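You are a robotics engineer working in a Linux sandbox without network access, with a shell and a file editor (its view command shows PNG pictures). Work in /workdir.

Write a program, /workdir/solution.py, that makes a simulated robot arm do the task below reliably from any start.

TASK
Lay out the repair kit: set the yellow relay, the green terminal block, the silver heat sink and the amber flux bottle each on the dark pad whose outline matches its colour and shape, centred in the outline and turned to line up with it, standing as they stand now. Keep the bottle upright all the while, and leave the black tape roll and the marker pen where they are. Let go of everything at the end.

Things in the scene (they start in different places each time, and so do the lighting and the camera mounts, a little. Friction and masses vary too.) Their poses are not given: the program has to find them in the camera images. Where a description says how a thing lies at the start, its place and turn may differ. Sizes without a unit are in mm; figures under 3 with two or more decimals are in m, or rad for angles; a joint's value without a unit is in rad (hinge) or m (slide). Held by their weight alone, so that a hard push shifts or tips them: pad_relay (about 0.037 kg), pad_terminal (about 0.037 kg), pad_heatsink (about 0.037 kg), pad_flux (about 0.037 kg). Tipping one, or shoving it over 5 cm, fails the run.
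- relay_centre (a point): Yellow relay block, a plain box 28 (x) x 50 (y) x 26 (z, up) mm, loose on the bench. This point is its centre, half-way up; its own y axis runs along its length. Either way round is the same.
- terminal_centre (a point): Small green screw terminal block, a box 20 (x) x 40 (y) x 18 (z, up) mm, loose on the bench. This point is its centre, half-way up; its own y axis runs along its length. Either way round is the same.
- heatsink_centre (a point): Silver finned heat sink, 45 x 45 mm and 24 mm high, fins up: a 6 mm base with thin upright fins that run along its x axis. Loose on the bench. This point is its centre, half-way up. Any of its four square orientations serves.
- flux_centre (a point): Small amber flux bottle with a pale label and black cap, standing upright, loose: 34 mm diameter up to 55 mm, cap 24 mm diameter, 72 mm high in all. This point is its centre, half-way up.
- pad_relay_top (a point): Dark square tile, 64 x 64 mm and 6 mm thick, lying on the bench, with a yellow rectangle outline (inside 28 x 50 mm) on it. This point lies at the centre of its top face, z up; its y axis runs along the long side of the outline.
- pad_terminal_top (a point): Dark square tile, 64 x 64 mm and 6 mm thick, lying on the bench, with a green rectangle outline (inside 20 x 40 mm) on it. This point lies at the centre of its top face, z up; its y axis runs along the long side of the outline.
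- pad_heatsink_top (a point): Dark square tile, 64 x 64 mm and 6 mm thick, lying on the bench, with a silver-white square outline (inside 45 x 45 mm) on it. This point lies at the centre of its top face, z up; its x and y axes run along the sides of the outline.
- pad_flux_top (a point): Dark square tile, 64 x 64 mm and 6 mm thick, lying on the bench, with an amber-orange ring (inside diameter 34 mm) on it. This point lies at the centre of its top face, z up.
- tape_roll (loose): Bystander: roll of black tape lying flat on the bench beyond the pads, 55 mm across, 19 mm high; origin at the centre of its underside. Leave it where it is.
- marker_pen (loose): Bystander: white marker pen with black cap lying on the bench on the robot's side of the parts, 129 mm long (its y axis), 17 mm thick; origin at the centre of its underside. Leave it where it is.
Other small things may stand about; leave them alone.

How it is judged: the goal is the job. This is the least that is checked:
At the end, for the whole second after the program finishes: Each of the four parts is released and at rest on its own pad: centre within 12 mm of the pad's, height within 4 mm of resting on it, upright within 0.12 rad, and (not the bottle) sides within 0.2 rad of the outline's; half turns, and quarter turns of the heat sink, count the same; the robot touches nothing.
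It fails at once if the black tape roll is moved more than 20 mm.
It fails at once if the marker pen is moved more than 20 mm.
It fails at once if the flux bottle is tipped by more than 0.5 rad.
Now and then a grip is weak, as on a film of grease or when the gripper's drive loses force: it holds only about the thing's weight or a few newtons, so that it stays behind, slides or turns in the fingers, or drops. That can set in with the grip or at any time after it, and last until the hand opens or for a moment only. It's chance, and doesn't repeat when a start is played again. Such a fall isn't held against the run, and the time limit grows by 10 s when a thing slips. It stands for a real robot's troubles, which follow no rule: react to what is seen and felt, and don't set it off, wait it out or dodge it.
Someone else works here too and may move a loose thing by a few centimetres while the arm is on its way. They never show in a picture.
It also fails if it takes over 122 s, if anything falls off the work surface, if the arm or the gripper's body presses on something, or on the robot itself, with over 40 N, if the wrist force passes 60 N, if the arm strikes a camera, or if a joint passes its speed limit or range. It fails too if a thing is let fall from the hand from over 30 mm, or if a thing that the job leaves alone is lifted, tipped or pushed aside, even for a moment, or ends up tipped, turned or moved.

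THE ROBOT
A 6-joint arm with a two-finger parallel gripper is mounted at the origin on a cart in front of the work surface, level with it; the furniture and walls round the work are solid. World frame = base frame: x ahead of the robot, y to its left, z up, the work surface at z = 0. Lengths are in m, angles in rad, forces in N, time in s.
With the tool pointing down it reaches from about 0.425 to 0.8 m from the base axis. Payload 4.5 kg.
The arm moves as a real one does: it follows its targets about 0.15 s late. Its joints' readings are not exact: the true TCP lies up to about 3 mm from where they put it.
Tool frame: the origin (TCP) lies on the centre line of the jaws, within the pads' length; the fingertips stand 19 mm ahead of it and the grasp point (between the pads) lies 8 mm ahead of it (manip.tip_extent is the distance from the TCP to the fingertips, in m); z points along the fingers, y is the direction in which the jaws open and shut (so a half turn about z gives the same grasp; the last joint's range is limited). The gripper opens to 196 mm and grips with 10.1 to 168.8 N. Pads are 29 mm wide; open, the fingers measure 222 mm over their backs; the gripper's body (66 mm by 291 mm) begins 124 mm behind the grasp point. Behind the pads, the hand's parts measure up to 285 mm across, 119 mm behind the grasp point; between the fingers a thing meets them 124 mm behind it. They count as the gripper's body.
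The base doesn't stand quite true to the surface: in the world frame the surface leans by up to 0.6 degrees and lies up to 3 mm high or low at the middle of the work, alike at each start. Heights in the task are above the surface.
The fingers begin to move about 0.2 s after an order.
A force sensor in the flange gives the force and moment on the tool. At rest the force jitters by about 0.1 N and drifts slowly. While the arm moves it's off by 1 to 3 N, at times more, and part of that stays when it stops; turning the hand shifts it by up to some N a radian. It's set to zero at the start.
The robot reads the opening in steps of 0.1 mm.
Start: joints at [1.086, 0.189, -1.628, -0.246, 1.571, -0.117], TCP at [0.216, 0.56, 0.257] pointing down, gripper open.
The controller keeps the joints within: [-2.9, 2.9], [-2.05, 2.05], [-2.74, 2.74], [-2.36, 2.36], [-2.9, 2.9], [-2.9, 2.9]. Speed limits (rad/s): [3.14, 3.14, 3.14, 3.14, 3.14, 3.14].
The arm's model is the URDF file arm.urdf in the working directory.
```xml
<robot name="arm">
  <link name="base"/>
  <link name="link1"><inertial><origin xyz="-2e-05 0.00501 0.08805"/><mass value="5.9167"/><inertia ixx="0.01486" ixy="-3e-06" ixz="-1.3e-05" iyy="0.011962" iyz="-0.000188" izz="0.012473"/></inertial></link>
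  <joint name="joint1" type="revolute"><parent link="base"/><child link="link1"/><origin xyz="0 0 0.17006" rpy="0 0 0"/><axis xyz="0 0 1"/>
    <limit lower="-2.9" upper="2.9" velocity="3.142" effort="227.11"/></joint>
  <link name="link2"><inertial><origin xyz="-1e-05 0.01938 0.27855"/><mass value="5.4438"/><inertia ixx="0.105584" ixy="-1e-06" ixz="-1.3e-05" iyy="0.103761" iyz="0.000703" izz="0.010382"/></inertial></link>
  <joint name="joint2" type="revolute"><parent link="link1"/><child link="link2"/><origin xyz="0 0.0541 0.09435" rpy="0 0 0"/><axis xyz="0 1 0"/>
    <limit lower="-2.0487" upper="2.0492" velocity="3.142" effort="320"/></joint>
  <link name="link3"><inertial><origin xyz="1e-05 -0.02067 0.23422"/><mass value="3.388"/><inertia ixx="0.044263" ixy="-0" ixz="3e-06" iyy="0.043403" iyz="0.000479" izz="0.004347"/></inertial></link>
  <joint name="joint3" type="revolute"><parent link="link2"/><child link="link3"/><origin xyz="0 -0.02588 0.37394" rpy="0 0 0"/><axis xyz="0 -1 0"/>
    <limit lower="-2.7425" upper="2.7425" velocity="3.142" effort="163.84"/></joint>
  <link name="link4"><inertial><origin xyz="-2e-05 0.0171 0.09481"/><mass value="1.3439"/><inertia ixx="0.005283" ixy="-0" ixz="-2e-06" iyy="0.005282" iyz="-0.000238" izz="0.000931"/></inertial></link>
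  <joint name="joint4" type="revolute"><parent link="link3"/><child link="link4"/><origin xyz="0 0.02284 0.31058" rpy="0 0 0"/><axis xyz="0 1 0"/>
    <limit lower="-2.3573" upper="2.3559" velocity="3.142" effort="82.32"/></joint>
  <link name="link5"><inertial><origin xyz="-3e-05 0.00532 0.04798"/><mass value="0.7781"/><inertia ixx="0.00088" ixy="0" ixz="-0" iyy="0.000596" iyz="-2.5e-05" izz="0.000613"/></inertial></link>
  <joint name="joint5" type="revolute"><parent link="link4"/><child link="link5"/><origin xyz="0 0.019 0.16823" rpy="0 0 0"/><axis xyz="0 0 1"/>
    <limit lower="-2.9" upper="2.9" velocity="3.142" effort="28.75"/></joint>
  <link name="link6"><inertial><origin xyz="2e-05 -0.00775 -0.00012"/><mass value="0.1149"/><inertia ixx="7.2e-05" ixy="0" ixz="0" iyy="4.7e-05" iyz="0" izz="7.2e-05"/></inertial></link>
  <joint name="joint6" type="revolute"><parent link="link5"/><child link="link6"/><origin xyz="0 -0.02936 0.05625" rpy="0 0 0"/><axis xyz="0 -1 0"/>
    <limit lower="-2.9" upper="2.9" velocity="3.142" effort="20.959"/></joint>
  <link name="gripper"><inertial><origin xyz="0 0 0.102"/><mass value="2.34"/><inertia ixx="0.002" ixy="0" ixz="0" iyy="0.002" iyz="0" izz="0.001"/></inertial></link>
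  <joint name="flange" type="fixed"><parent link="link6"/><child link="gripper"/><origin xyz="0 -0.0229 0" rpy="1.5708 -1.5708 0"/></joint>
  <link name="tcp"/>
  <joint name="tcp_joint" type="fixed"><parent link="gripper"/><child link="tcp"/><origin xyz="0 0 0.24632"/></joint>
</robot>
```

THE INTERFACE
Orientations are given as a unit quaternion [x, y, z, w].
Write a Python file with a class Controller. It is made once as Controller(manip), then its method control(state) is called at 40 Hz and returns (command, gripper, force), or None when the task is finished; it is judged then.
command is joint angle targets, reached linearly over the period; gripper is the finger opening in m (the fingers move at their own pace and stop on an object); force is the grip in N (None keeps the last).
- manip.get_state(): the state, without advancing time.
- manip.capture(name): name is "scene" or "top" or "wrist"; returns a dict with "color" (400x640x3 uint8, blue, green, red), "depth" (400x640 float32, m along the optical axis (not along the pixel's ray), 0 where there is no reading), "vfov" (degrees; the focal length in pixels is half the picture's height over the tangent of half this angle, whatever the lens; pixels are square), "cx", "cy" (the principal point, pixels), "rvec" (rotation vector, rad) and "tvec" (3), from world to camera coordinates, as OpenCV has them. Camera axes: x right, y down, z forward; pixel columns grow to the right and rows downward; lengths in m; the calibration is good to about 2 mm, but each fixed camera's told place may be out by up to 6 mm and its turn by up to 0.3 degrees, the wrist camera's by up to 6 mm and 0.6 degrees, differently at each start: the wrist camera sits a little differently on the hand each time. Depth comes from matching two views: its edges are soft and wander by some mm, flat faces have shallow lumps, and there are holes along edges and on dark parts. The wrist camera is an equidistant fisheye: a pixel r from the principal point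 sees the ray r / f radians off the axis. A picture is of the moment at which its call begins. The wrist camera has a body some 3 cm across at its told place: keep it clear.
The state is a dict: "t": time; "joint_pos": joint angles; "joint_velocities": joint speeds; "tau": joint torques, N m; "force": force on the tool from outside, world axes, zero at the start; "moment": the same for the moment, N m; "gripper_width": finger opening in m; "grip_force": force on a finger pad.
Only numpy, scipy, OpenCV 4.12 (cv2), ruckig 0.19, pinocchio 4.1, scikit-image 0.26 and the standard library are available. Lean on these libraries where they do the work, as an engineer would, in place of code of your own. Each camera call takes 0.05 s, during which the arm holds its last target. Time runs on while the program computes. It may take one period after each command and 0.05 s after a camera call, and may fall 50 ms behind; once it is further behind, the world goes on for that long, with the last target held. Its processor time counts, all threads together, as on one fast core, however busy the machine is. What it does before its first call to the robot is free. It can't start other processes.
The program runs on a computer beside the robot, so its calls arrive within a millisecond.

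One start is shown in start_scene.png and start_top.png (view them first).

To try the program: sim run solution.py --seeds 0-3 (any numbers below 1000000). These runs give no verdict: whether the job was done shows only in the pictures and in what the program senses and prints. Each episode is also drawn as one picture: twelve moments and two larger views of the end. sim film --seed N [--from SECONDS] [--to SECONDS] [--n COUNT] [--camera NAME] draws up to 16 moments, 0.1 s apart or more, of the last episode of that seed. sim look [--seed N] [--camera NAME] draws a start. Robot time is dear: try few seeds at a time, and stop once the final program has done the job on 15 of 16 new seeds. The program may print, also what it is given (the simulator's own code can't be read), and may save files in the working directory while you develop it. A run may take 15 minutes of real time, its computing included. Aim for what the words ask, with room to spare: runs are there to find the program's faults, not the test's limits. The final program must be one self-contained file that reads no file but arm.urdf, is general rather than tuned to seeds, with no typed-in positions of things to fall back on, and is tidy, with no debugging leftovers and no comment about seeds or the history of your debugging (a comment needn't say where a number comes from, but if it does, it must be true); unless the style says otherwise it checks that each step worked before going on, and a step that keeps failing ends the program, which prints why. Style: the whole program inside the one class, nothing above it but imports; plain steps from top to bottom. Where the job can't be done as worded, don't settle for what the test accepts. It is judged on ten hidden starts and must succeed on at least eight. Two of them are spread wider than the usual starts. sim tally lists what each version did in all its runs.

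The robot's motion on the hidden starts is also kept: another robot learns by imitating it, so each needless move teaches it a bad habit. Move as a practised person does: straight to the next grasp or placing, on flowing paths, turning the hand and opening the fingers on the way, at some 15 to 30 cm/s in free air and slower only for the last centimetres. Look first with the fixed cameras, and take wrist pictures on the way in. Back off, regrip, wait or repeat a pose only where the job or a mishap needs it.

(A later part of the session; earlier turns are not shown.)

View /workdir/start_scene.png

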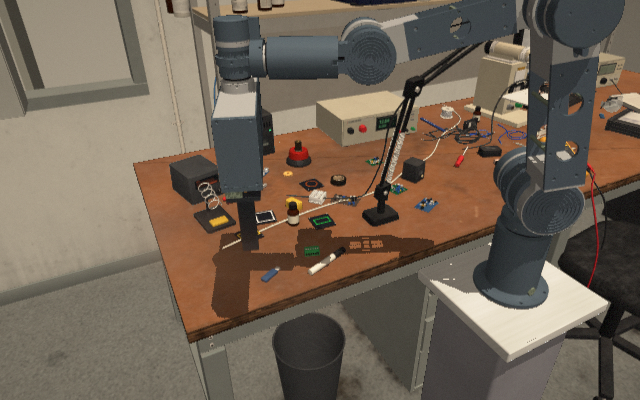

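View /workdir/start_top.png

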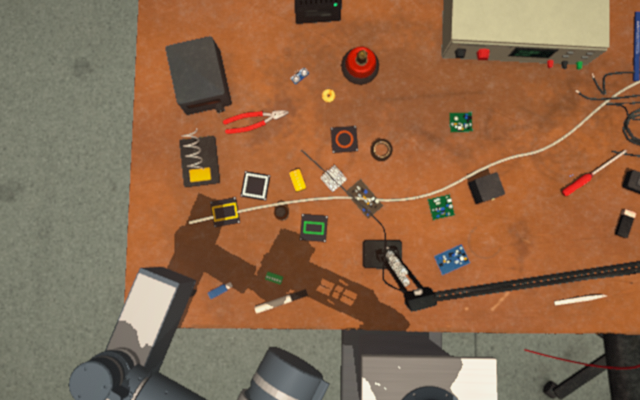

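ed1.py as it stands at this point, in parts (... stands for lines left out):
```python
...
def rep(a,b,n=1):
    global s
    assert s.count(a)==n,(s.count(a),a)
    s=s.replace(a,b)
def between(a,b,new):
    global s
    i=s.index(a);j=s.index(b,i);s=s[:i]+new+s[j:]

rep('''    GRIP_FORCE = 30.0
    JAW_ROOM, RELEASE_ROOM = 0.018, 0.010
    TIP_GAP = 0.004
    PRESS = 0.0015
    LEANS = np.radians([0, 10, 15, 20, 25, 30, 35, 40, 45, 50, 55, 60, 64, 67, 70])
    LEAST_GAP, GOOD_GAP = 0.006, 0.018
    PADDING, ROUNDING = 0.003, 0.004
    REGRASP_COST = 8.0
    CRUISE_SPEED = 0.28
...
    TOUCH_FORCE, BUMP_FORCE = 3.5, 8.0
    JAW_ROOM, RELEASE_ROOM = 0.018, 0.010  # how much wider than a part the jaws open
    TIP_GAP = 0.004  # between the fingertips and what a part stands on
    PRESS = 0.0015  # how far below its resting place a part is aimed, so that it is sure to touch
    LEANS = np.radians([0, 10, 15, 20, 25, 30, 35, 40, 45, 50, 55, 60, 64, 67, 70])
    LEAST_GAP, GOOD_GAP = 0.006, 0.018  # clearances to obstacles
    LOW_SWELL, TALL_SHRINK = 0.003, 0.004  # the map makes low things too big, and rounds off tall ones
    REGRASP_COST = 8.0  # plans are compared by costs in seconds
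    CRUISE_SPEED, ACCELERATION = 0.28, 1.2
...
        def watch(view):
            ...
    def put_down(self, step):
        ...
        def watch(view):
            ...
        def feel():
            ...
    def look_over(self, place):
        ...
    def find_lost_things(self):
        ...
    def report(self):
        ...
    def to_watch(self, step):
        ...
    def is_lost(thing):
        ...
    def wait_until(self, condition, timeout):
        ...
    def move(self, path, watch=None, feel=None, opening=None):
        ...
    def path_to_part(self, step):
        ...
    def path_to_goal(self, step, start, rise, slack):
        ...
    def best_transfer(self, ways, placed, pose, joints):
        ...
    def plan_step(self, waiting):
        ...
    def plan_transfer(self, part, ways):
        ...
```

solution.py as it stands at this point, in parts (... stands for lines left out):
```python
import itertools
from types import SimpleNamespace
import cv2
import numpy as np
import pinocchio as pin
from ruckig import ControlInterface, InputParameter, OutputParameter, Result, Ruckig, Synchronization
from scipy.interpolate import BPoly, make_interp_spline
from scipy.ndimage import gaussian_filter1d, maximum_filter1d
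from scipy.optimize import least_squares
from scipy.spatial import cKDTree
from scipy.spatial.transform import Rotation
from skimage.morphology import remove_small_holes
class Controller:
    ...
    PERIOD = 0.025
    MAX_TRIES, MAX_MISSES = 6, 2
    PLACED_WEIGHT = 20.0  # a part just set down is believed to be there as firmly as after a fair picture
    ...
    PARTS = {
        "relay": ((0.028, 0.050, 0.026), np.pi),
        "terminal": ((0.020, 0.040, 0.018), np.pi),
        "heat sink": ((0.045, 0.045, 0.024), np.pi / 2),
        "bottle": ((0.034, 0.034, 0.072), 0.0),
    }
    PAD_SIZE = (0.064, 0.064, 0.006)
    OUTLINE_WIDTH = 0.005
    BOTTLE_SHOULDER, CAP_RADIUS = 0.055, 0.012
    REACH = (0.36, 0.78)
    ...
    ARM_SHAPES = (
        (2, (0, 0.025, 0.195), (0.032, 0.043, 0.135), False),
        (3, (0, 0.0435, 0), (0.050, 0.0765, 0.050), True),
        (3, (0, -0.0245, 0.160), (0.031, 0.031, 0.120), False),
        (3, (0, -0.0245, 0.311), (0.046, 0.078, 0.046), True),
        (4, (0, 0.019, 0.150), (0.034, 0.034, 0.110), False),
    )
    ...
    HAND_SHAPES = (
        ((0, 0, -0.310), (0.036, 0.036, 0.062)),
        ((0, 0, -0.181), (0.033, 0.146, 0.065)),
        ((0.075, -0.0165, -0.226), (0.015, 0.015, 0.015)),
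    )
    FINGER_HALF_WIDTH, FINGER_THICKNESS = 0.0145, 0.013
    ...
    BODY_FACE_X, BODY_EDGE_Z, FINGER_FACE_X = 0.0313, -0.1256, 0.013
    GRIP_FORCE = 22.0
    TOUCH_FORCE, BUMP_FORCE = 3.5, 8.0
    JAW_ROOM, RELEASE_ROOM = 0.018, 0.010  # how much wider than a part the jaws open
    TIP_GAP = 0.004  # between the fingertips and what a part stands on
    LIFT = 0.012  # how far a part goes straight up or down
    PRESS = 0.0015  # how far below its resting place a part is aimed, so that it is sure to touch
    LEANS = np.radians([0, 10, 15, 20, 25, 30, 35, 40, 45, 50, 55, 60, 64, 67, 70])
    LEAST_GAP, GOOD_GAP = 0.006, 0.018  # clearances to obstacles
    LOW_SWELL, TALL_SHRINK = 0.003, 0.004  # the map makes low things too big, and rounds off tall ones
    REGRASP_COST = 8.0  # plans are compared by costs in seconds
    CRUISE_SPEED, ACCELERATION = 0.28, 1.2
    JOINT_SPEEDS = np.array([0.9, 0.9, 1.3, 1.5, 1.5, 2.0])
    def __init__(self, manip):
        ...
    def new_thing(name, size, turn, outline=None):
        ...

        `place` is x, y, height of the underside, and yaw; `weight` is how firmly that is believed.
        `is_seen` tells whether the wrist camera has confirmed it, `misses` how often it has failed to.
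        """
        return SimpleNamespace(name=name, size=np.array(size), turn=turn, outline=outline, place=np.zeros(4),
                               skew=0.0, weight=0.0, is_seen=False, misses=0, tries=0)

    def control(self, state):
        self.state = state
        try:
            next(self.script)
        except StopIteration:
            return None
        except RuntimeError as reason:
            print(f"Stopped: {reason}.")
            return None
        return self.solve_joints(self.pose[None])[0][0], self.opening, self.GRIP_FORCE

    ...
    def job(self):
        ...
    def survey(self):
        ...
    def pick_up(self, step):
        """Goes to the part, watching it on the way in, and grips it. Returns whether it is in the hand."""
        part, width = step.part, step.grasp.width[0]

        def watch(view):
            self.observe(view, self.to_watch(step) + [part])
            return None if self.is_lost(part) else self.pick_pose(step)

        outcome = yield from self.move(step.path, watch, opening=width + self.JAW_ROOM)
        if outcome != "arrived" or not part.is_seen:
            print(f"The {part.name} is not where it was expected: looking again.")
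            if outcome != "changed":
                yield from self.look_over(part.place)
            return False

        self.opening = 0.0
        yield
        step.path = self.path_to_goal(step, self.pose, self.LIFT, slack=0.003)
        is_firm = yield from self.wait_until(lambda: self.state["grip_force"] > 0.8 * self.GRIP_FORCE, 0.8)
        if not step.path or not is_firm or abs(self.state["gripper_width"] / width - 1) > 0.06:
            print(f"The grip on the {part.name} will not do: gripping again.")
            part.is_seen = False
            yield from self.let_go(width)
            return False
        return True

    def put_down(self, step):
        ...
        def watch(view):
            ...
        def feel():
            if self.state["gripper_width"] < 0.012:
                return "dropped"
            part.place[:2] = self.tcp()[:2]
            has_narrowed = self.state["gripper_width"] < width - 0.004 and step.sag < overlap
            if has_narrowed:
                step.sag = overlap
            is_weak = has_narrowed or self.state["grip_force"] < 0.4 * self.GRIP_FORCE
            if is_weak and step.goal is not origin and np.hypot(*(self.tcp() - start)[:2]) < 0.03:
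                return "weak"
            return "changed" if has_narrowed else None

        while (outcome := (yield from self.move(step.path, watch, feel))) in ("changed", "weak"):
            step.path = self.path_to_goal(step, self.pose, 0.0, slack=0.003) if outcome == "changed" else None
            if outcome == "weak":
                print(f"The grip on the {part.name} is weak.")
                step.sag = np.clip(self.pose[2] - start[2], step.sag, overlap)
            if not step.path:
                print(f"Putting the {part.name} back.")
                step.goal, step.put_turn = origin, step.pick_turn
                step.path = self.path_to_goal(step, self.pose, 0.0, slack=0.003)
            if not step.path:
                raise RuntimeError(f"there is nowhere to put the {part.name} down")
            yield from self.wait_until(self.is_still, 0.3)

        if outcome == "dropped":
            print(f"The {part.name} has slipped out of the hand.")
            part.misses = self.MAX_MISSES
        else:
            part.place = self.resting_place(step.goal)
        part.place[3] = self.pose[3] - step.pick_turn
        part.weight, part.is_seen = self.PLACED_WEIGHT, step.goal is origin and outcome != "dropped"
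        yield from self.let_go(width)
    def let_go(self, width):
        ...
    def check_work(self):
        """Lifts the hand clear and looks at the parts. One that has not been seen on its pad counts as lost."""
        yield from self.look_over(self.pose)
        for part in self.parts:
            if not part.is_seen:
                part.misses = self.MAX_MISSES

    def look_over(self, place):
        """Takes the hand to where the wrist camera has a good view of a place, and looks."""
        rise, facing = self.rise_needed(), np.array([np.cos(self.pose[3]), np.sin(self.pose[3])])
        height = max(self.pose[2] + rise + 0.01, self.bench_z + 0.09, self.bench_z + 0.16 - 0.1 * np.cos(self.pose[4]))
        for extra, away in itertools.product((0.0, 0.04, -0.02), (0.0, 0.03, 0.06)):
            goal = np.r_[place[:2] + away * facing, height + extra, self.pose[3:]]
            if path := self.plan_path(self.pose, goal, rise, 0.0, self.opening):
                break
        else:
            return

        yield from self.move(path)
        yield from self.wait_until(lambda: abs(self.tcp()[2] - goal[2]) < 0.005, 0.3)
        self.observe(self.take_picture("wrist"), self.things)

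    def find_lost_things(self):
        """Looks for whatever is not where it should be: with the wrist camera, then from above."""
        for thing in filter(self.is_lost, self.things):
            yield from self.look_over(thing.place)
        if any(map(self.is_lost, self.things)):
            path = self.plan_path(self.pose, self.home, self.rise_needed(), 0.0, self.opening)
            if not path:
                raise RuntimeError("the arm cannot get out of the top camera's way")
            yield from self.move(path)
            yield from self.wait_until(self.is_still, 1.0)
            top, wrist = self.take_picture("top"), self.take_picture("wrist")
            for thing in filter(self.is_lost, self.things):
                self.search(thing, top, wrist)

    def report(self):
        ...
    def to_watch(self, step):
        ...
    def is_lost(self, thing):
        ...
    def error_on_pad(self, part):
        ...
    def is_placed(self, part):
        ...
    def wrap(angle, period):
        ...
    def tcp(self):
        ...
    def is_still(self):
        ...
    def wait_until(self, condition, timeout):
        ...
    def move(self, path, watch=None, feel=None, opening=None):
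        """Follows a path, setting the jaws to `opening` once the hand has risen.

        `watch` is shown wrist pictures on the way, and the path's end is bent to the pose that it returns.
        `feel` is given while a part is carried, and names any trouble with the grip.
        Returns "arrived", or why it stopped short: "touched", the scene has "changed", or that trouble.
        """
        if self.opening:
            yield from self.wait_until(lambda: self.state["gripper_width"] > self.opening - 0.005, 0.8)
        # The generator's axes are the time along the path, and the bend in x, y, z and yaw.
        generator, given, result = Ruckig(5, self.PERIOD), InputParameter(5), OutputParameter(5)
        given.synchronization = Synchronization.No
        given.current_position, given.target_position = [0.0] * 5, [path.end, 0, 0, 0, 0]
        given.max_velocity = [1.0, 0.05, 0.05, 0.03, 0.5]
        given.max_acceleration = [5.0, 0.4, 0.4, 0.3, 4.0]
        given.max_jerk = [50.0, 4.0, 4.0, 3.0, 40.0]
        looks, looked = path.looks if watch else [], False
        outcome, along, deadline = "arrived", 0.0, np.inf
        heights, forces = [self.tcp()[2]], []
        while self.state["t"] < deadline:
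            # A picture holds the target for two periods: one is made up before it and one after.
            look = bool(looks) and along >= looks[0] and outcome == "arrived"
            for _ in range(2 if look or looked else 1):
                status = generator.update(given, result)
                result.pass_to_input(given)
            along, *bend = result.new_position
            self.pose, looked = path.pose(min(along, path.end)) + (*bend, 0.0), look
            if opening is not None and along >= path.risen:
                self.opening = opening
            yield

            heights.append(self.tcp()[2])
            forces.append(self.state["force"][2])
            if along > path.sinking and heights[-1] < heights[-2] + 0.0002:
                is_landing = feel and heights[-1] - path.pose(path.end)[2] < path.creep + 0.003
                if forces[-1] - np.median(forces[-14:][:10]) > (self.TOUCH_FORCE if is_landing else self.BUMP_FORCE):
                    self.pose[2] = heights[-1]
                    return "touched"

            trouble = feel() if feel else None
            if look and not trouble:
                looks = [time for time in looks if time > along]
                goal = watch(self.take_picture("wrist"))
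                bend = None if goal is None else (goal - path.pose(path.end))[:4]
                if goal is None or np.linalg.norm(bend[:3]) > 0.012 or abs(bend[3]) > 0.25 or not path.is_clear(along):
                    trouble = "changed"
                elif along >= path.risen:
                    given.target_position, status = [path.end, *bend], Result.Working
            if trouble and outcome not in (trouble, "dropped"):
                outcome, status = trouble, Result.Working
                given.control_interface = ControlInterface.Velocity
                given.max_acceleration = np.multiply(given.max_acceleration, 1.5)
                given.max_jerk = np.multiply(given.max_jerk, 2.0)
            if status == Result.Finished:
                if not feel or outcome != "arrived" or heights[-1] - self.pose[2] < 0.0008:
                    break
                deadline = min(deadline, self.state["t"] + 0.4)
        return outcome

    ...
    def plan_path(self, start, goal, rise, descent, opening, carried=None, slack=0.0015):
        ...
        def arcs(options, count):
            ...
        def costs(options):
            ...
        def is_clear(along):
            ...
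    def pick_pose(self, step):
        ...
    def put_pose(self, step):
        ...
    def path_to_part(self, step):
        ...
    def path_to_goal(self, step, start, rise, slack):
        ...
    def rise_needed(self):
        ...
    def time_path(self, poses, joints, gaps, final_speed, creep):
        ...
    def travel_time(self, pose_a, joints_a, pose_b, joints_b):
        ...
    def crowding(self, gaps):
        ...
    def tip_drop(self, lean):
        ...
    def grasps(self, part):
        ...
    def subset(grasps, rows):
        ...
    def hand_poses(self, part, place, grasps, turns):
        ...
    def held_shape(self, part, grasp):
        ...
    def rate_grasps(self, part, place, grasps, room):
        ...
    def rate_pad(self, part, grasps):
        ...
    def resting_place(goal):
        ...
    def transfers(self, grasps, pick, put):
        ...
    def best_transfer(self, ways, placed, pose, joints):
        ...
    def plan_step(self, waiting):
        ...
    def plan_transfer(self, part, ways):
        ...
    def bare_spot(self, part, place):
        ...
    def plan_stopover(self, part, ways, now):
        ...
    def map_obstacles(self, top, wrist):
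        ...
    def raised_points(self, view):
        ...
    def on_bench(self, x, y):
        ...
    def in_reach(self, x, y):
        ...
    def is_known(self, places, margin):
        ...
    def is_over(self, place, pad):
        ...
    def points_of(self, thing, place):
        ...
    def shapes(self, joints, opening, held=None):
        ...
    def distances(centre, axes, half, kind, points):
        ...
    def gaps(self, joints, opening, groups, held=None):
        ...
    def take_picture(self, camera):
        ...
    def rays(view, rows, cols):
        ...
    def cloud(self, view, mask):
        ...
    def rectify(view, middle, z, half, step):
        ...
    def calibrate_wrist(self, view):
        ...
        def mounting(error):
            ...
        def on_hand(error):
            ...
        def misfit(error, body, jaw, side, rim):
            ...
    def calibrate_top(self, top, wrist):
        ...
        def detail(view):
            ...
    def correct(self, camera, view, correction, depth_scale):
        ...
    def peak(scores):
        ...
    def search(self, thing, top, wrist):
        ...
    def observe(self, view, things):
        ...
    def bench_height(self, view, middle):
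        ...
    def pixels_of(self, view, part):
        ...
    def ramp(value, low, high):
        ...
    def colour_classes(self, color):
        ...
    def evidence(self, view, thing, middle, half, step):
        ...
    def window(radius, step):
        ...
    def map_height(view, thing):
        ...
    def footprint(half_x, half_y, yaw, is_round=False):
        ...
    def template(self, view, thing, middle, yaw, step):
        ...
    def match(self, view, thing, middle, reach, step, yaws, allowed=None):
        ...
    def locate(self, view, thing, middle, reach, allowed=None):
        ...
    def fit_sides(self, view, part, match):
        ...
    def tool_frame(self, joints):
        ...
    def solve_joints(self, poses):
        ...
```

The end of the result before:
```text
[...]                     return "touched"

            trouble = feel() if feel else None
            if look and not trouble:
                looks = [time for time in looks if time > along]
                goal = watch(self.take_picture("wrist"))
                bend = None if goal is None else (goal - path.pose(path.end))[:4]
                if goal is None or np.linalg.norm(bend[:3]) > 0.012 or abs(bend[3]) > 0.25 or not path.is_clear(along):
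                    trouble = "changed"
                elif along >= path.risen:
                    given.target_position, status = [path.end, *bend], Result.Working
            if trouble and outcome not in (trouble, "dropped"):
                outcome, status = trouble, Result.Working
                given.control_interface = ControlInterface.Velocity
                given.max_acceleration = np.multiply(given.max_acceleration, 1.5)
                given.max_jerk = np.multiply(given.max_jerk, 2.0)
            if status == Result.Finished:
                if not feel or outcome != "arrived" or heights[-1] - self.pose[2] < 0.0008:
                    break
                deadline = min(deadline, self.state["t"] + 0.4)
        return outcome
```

```bash
cd /workdir && cat > ed4.py <<'E'
exec(open('ed1.py').read().split("rep('''    GRIP_FORCE")[0])
rep('''        if not step.path or not is_firm or abs(self.state["gripper_width"] / width - 1) > 0.06:
            print(f"The grip on the {part.name} will not do: gripping again.")
            part.is_seen = False
''','''        is_square = abs(self.state["gripper_width"] / width - 1) < 0.06
        if not (step.path and is_firm and is_square):
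            print(f"The grip on the {part.name} will not do: gripping again.")
            part.is_seen = is_square
''')
rep('''            part.misses = self.MAX_MISSES
        else:
            part.place = self.resting_place(step.goal)
        part.place[3] = self.pose[3] - step.pick_turn
        part.weight, part.is_seen = self.PLACED_WEIGHT, step.goal is origin and outcome != "dropped"
''','''            part.weight, part.is_seen, part.misses = 0.0, False, self.MAX_MISSES
        else:
            part.place, step.goal.misses = self.resting_place(step.goal), 0
            part.weight, part.is_seen = self.PLACED_WEIGHT, step.goal is origin
        part.place[3] = self.pose[3] - step.pick_turn
''')
rep('''        if self.opening:
            yield from self.wait_until''','''        if not feel:
            yield from self.wait_until''')
rep('''            break
        else:
            return

        yield from self.move(path)''','''            break
        else:
            return
        yield from self.move(path)''')
rep('''        """Follows a path, setting the jaws to `opening` once the hand has risen.
''','''        """Follows a path once any part has been let go, setting the jaws to `opening` when the hand has risen.
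''')
rep('''    def control(self, state):
''','''    def control(self, state):
        """Runs the job up to its next `yield`, and sends the hand pose and the opening that it has set."""
''')
open('solution.py','w').write(s)
E
python3 ed4.py && sim run solution.py --seeds 100-103 2>&1 | tail -70
```

```text
seed 100: ran (31.07 s, 1.77 s of it while the program computed)
  peaks (forces smoothed over 0.04 s; joint_speed as a share of its limit): {'wrist_N': 9.3, 'joint_speed': 0.7}
  printed:
    The grip on the heat sink is weak.
    Putting the heat sink back.
    The relay is on its pad, 0.1 mm and 0.12 rad off.
    It is 0.1 rad askew on purpose: the arm had no room to line it up.
    The terminal is on its pad, 1.3 mm and 0.01 rad off.
    The heat sink is on its pad, 2.2 mm and 0.01 rad off.
    The bottle is on its pad, 0.1 mm and 0.00 rad off.
seed 101: ran (24.12 s, 1.29 s of it while the program computed)
  peaks (forces smoothed over 0.04 s; joint_speed as a share of its limit): {'wrist_N': 4.32, 'joint_speed': 0.47}
  printed:
    The grip on the relay is weak.
    Putting the relay back.
    The relay is on its pad, 0.3 mm and 0.01 rad off.
    The terminal is on its pad, 0.2 mm and 0.00 rad off.
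    The heat sink is on its pad, 3.4 mm and 0.02 rad off.
    The bottle is on its pad, 1.0 mm and 0.00 rad off.
seed 102: ran (23.71 s, 0.71 s of it while the program computed)
  peaks (forces smoothed over 0.04 s; joint_speed as a share of its limit): {'wrist_N': 5.84, 'joint_speed': 0.7}; upsets: ['relay was moved 26 mm at 1.5 s']
  printed:
    The grip on the heat sink is weak.
    Putting the heat sink back.
    The heat sink has slipped out of the hand.
    The relay is on its pad, 1.0 mm and 0.01 rad off.
    The terminal is on its pad, 0.2 mm and 0.02 rad off.
    The heat sink is on its pad, 1.6 mm and 0.04 rad off.
    The bottle is on its pad, 0.4 mm and 0.00 rad off.
seed 103: ran (21.58 s, 1.18 s of it while the program computed)
  peaks (forces smoothed over 0.04 s; joint_speed as a share of its limit): {'wrist_N': 9.66, 'joint_speed': 0.55}; upsets: ['relay was moved 18 mm at 1.4 s']
  printed:
    The relay is not where it was expected: looking again.
    The relay is on its pad, 0.7 mm and 0.01 rad off.
    The terminal is on its pad, 1.7 mm and 0.02 rad off.
    The heat sink is on its pad, 2.0 mm and 0.03 rad off.
    The bottle is on its pad, 0.4 mm and 0.00 rad off.
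seed 100 drawn, picture: /workdir/pics/film_58_100.png
seed 101 drawn, picture: /workdir/pics/film_58_101.png
seed 102 drawn, picture: /workdir/pics/film_58_102.png
seed 103 drawn, picture: /workdir/pics/film_58_103.png
4 run
```

View /workdir/pics/film_58_100.png

```bash
cd /workdir && cat > ends.py <<'E'
import cv2,sys,glob,numpy as np
rows=[]
for s in sys.argv[1:]:
    f=sorted(glob.glob(f'pics/film_*_{s}.png'),key=lambda f:int(f.split('_')[1]))[-1];im=cv2.imread(f)
    w=im[675+90:675+290,130:470];t=im[675+110:675+310,600+130:600+470]
    r=cv2.resize(np.hstack([w,t]),None,fx=1.4,fy=1.4,interpolation=cv2.INTER_CUBIC);cv2.putText(r,s,(5,22),0,.8,(255,255,255),2);rows.append(r)
if len(rows)%2: rows.append(rows[0]*0)
cv2.imwrite('m.png',np.vstack([np.hstack(rows[i:i+2]) for i in range(0,len(rows),2)]))
E
python3 ends.py 100 101 102 103
```

View /workdir/m.png

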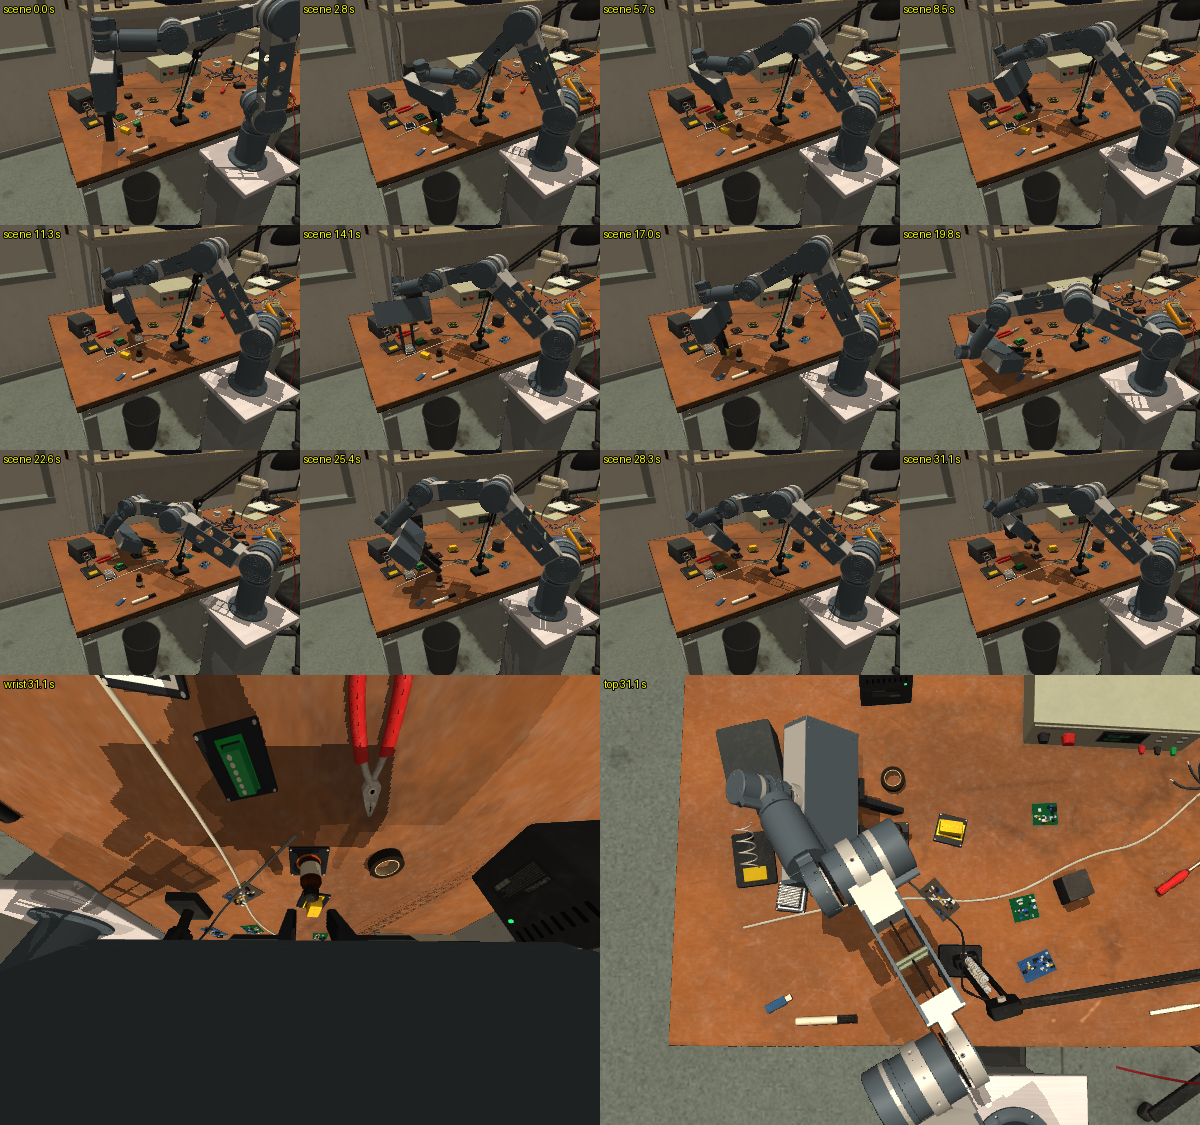

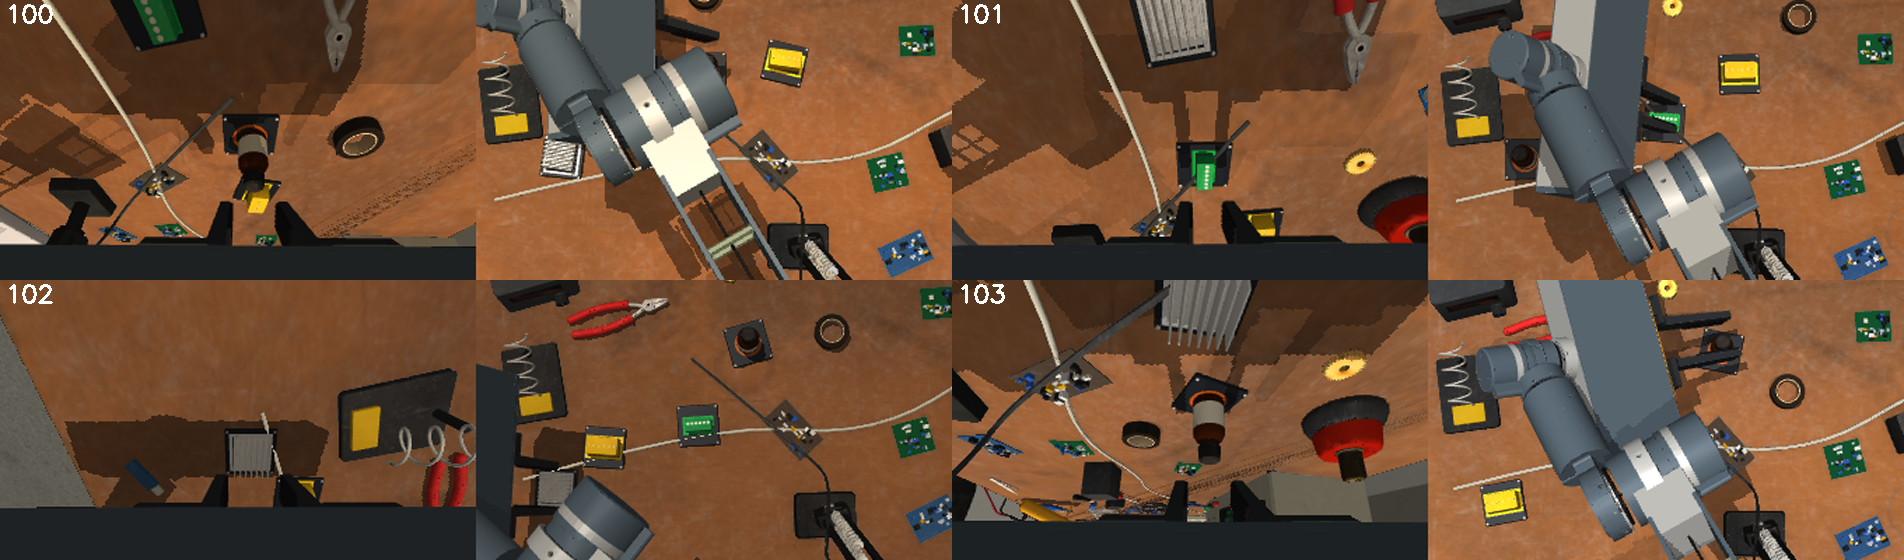

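```bash
cd /workdir && sim run solution.py --seeds 104-107 2>&1 | grep -v drawn; python3 ends.py 104 105 106 107
```

View /workdir/m.png

```text
seed 104: ran (21.35 s, 0.88 s of it while the program computed)
  peaks (forces smoothed over 0.04 s; joint_speed as a share of its limit): {'wrist_N': 7.48, 'joint_speed': 0.71}
  printed:
    The relay is on its pad, 2.1 mm and 0.02 rad off.
    The terminal is on its pad, 0.0 mm and 0.02 rad off.
    The heat sink is on its pad, 1.7 mm and 0.01 rad off.
    The bottle is on its pad, 0.3 mm and 0.00 rad off.
seed 105: ran (30.99 s, 2.32 s of it while the program computed)
  peaks (forces smoothed over 0.04 s; joint_speed as a share of its limit): {'wrist_N': 13.1, 'joint_speed': 0.56}; upsets: ['relay was moved 29 mm at 3.6 s']
  printed:
    The terminal has slipped out of the hand.
    The relay is on its pad, 0.1 mm and 0.00 rad off.
    The terminal is on its pad, 1.4 mm and 0.02 rad off.
    The heat sink is on its pad, 2.5 mm and 0.02 rad off.
    The bottle is on its pad, 0.7 mm and 0.00 rad off.
seed 106: ran (26.92 s, 0.97 s of it while the program computed)
  peaks (forces smoothed over 0.04 s; joint_speed as a share of its limit): {'wrist_N': 18.8, 'joint_speed': 0.59}
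  printed:
    The terminal has slipped out of the hand.
    The relay is on its pad, 1.2 mm and 0.01 rad off.
    The terminal is on its pad, 0.2 mm and 0.01 rad off.
    The heat sink is on its pad, 1.3 mm and 0.07 rad off.
    The bottle is on its pad, 1.2 mm and 0.00 rad off.
seed 107: ran (21.39 s, 0.79 s of it while the program computed)
  peaks (forces smoothed over 0.04 s; joint_speed as a share of its limit): {'wrist_N': 5.49, 'joint_speed': 0.64}
  printed:
    The relay is on its pad, 0.1 mm and 0.00 rad off.
    The terminal is on its pad, 0.6 mm and 0.01 rad off.
    The heat sink is on its pad, 0.6 mm and 0.04 rad off.
    The bottle is on its pad, 0.9 mm and 0.00 rad off.
4 run
```

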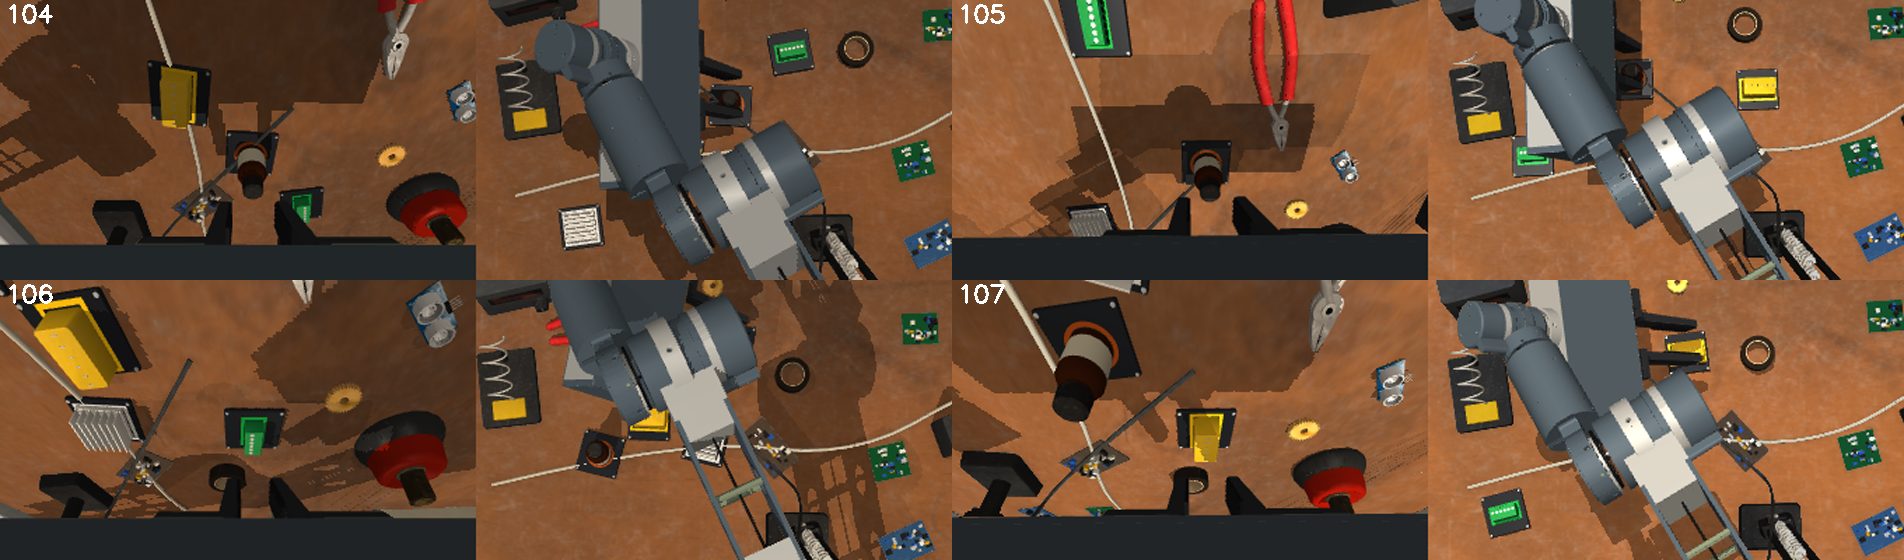

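```bash
cd /workdir && sim run solution.py --seeds 108-111 2>&1 | grep -v drawn; python3 ends.py 108 109 110 111
```

View /workdir/m.png

```bash
cd /workdir && sim film --seed 106 --from 17 --to 26 --n 16 --camera wrist; ls -t pics | head -2
```

```text
seed 108: ran (25.59 s, 0.79 s of it while the program computed)
  peaks (forces smoothed over 0.04 s; joint_speed as a share of its limit): {'wrist_N': 8.38, 'joint_speed': 0.71}; upsets: ['relay was moved 27 mm at 1.8 s']
  printed:
    Stopped: the heat sink is nowhere to be seen.
seed 109: ran (20.71 s, 0.71 s of it while the program computed)
  peaks (forces smoothed over 0.04 s; joint_speed as a share of its limit): {'wrist_N': 7.79, 'joint_speed': 0.68}
  printed:
    The relay is on its pad, 1.4 mm and 0.02 rad off.
    The terminal is on its pad, 1.2 mm and 0.01 rad off.
    The heat sink is on its pad, 0.8 mm and 0.01 rad off.
    The bottle is on its pad, 1.0 mm and 0.00 rad off.
seed 110: ran (32.1 s, 1.15 s of it while the program computed)
  peaks (forces smoothed over 0.04 s; joint_speed as a share of its limit): {'wrist_N': 17.85, 'joint_speed': 0.61}
  printed:
    The grip on the terminal is weak.
    Putting the terminal back.
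    The grip on the terminal is weak.
    Putting the terminal back.
    The relay is on its pad, 0.7 mm and 0.03 rad off.
    The terminal is on its pad, 1.1 mm and 0.01 rad off.
    The heat sink is on its pad, 1.4 mm and 0.02 rad off.
    The bottle is on its pad, 1.1 mm and 0.00 rad off.
seed 111: ran (20.33 s, 0.98 s of it while the program computed)
  peaks (forces smoothed over 0.04 s; joint_speed as a share of its limit): {'wrist_N': 9.45, 'joint_speed': 0.53}
  printed:
    The relay is on its pad, 2.3 mm and 0.05 rad off.
    The terminal is on its pad, 0.1 mm and 0.00 rad off.
    The heat sink is on its pad, 2.6 mm and 0.01 rad off.
    The bottle is on its pad, 1.9 mm and 0.00 rad off.
4 run
```

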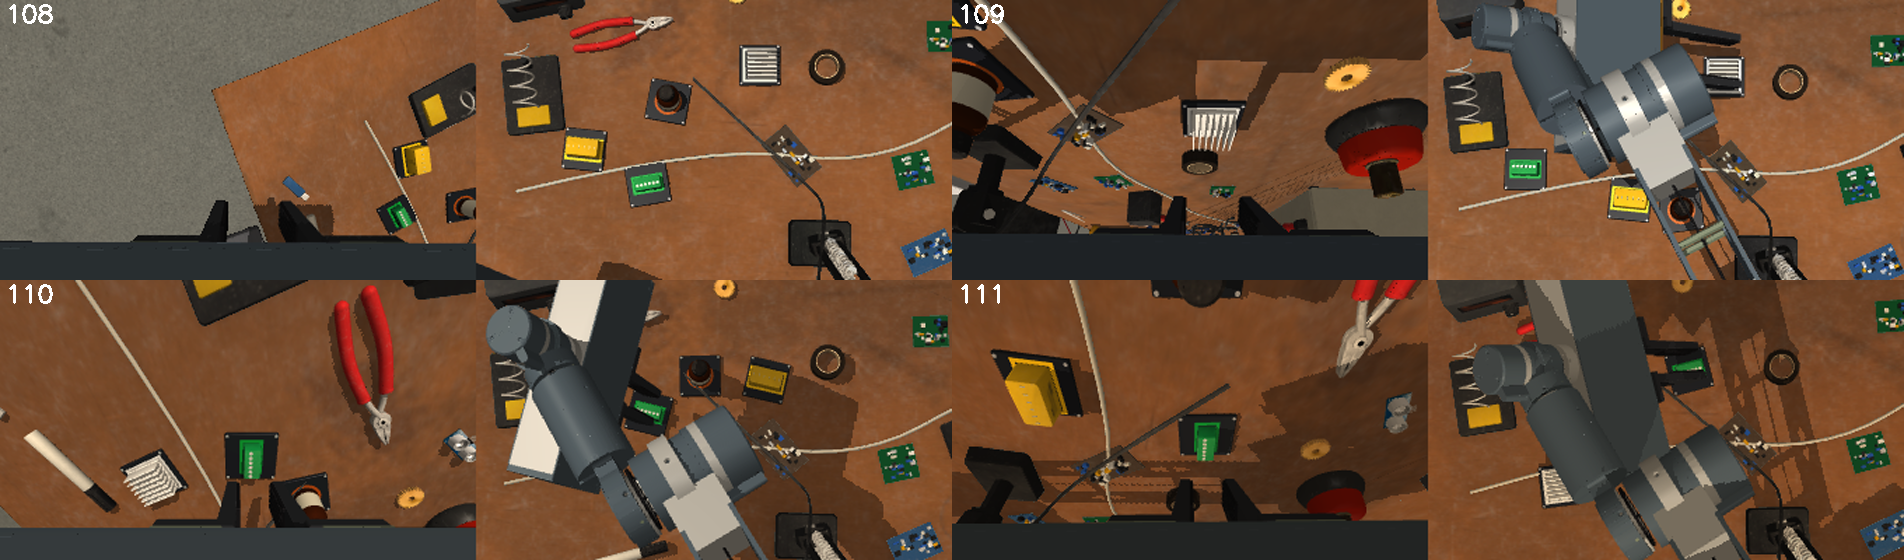

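```text
picture: /workdir/pics/part_2_106.png
part_2_106.png
film_66_111.png
```

View /workdir/pics/part_2_106.png

```bash
cd /workdir && export OMP_NUM_THREADS=1 OPENBLAS_NUM_THREADS=1; rm -f runs/*; python3 mkdev.py; sim run dev.py --seeds 108 2>&1 | grep -v drawn
```

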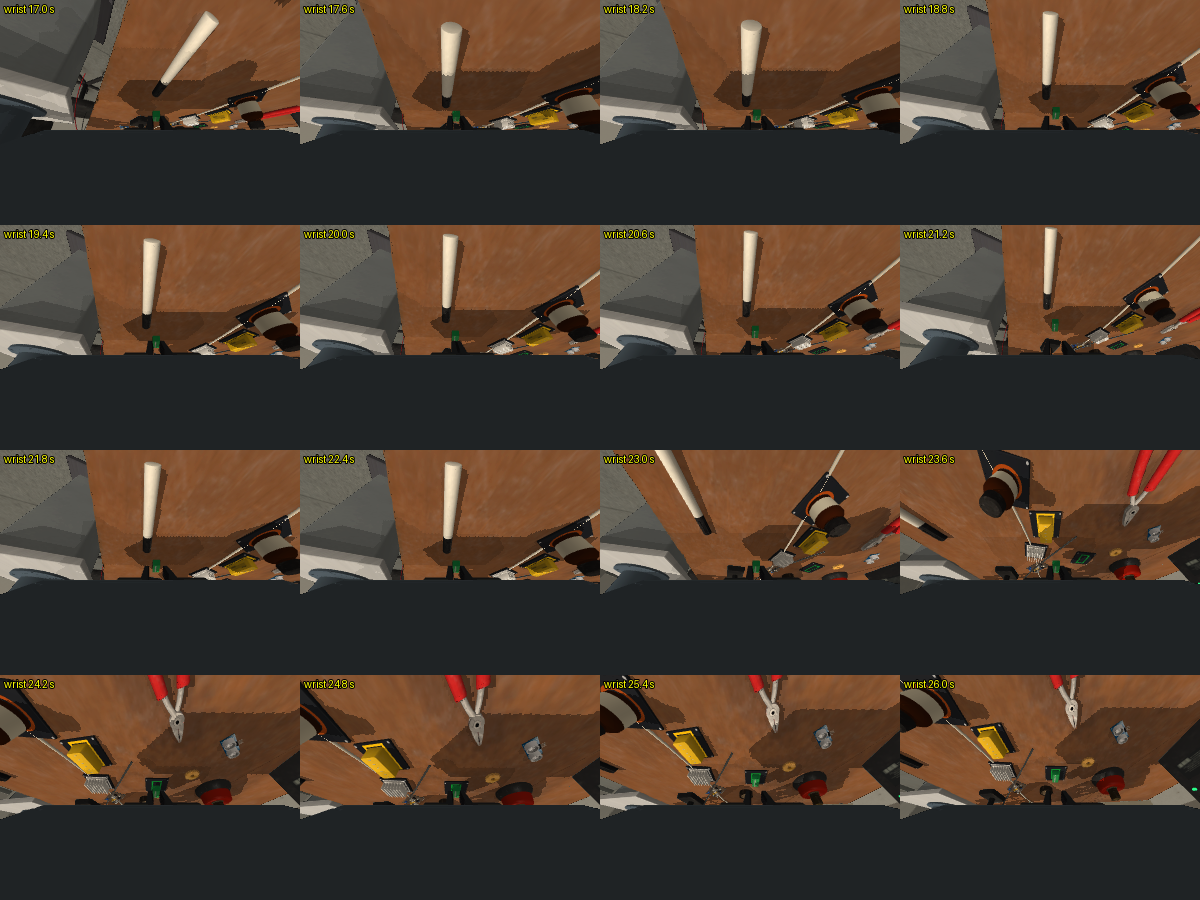

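```text
seed 108: ran (22.65 s, 0.78 s of it while the program computed)
  peaks (forces smoothed over 0.04 s; joint_speed as a share of its limit): {'wrist_N': 7.67, 'joint_speed': 0.71}; upsets: ['relay was moved 27 mm at 1.8 s']
  printed:
    LOG 81136
    0.0 plan bottle lean 14 w 34 0.380 0.336 0.000 0.607 0.348 0.000
       2.79 arrived slip 0.0
       5.19 arrived slip 0.0
    5.2 plan terminal lean 10 w 40 0.336 0.263 1.726 0.479 0.377 0.190
       7.78 arrived slip 0.0
       10.10 arrived slip 0.0
    10.1 plan relay lean 29 w 50 0.477 0.257 2.078 0.530 0.477 -0.088
       12.28 arrived slip 0.0
       15.03 touched slip 0.0
    15.1 plan heat sink lean 45 w 45 0.425 0.471 1.428 0.666 0.208 0.020
       16.75 arrived slip 0.0
       19.73 arrived slip 0.0
       20.73 arrived slip 0.0
       21.25 arrived slip 0.0
    The relay is on its pad, 2.0 mm and 0.01 rad off.
    The terminal is on its pad, 0.4 mm and 0.06 rad off.
    The heat sink is on its pad, 2.1 mm and 0.01 rad off.
    The bottle is on its pad, 0.7 mm and 0.00 rad off.
1 run
```

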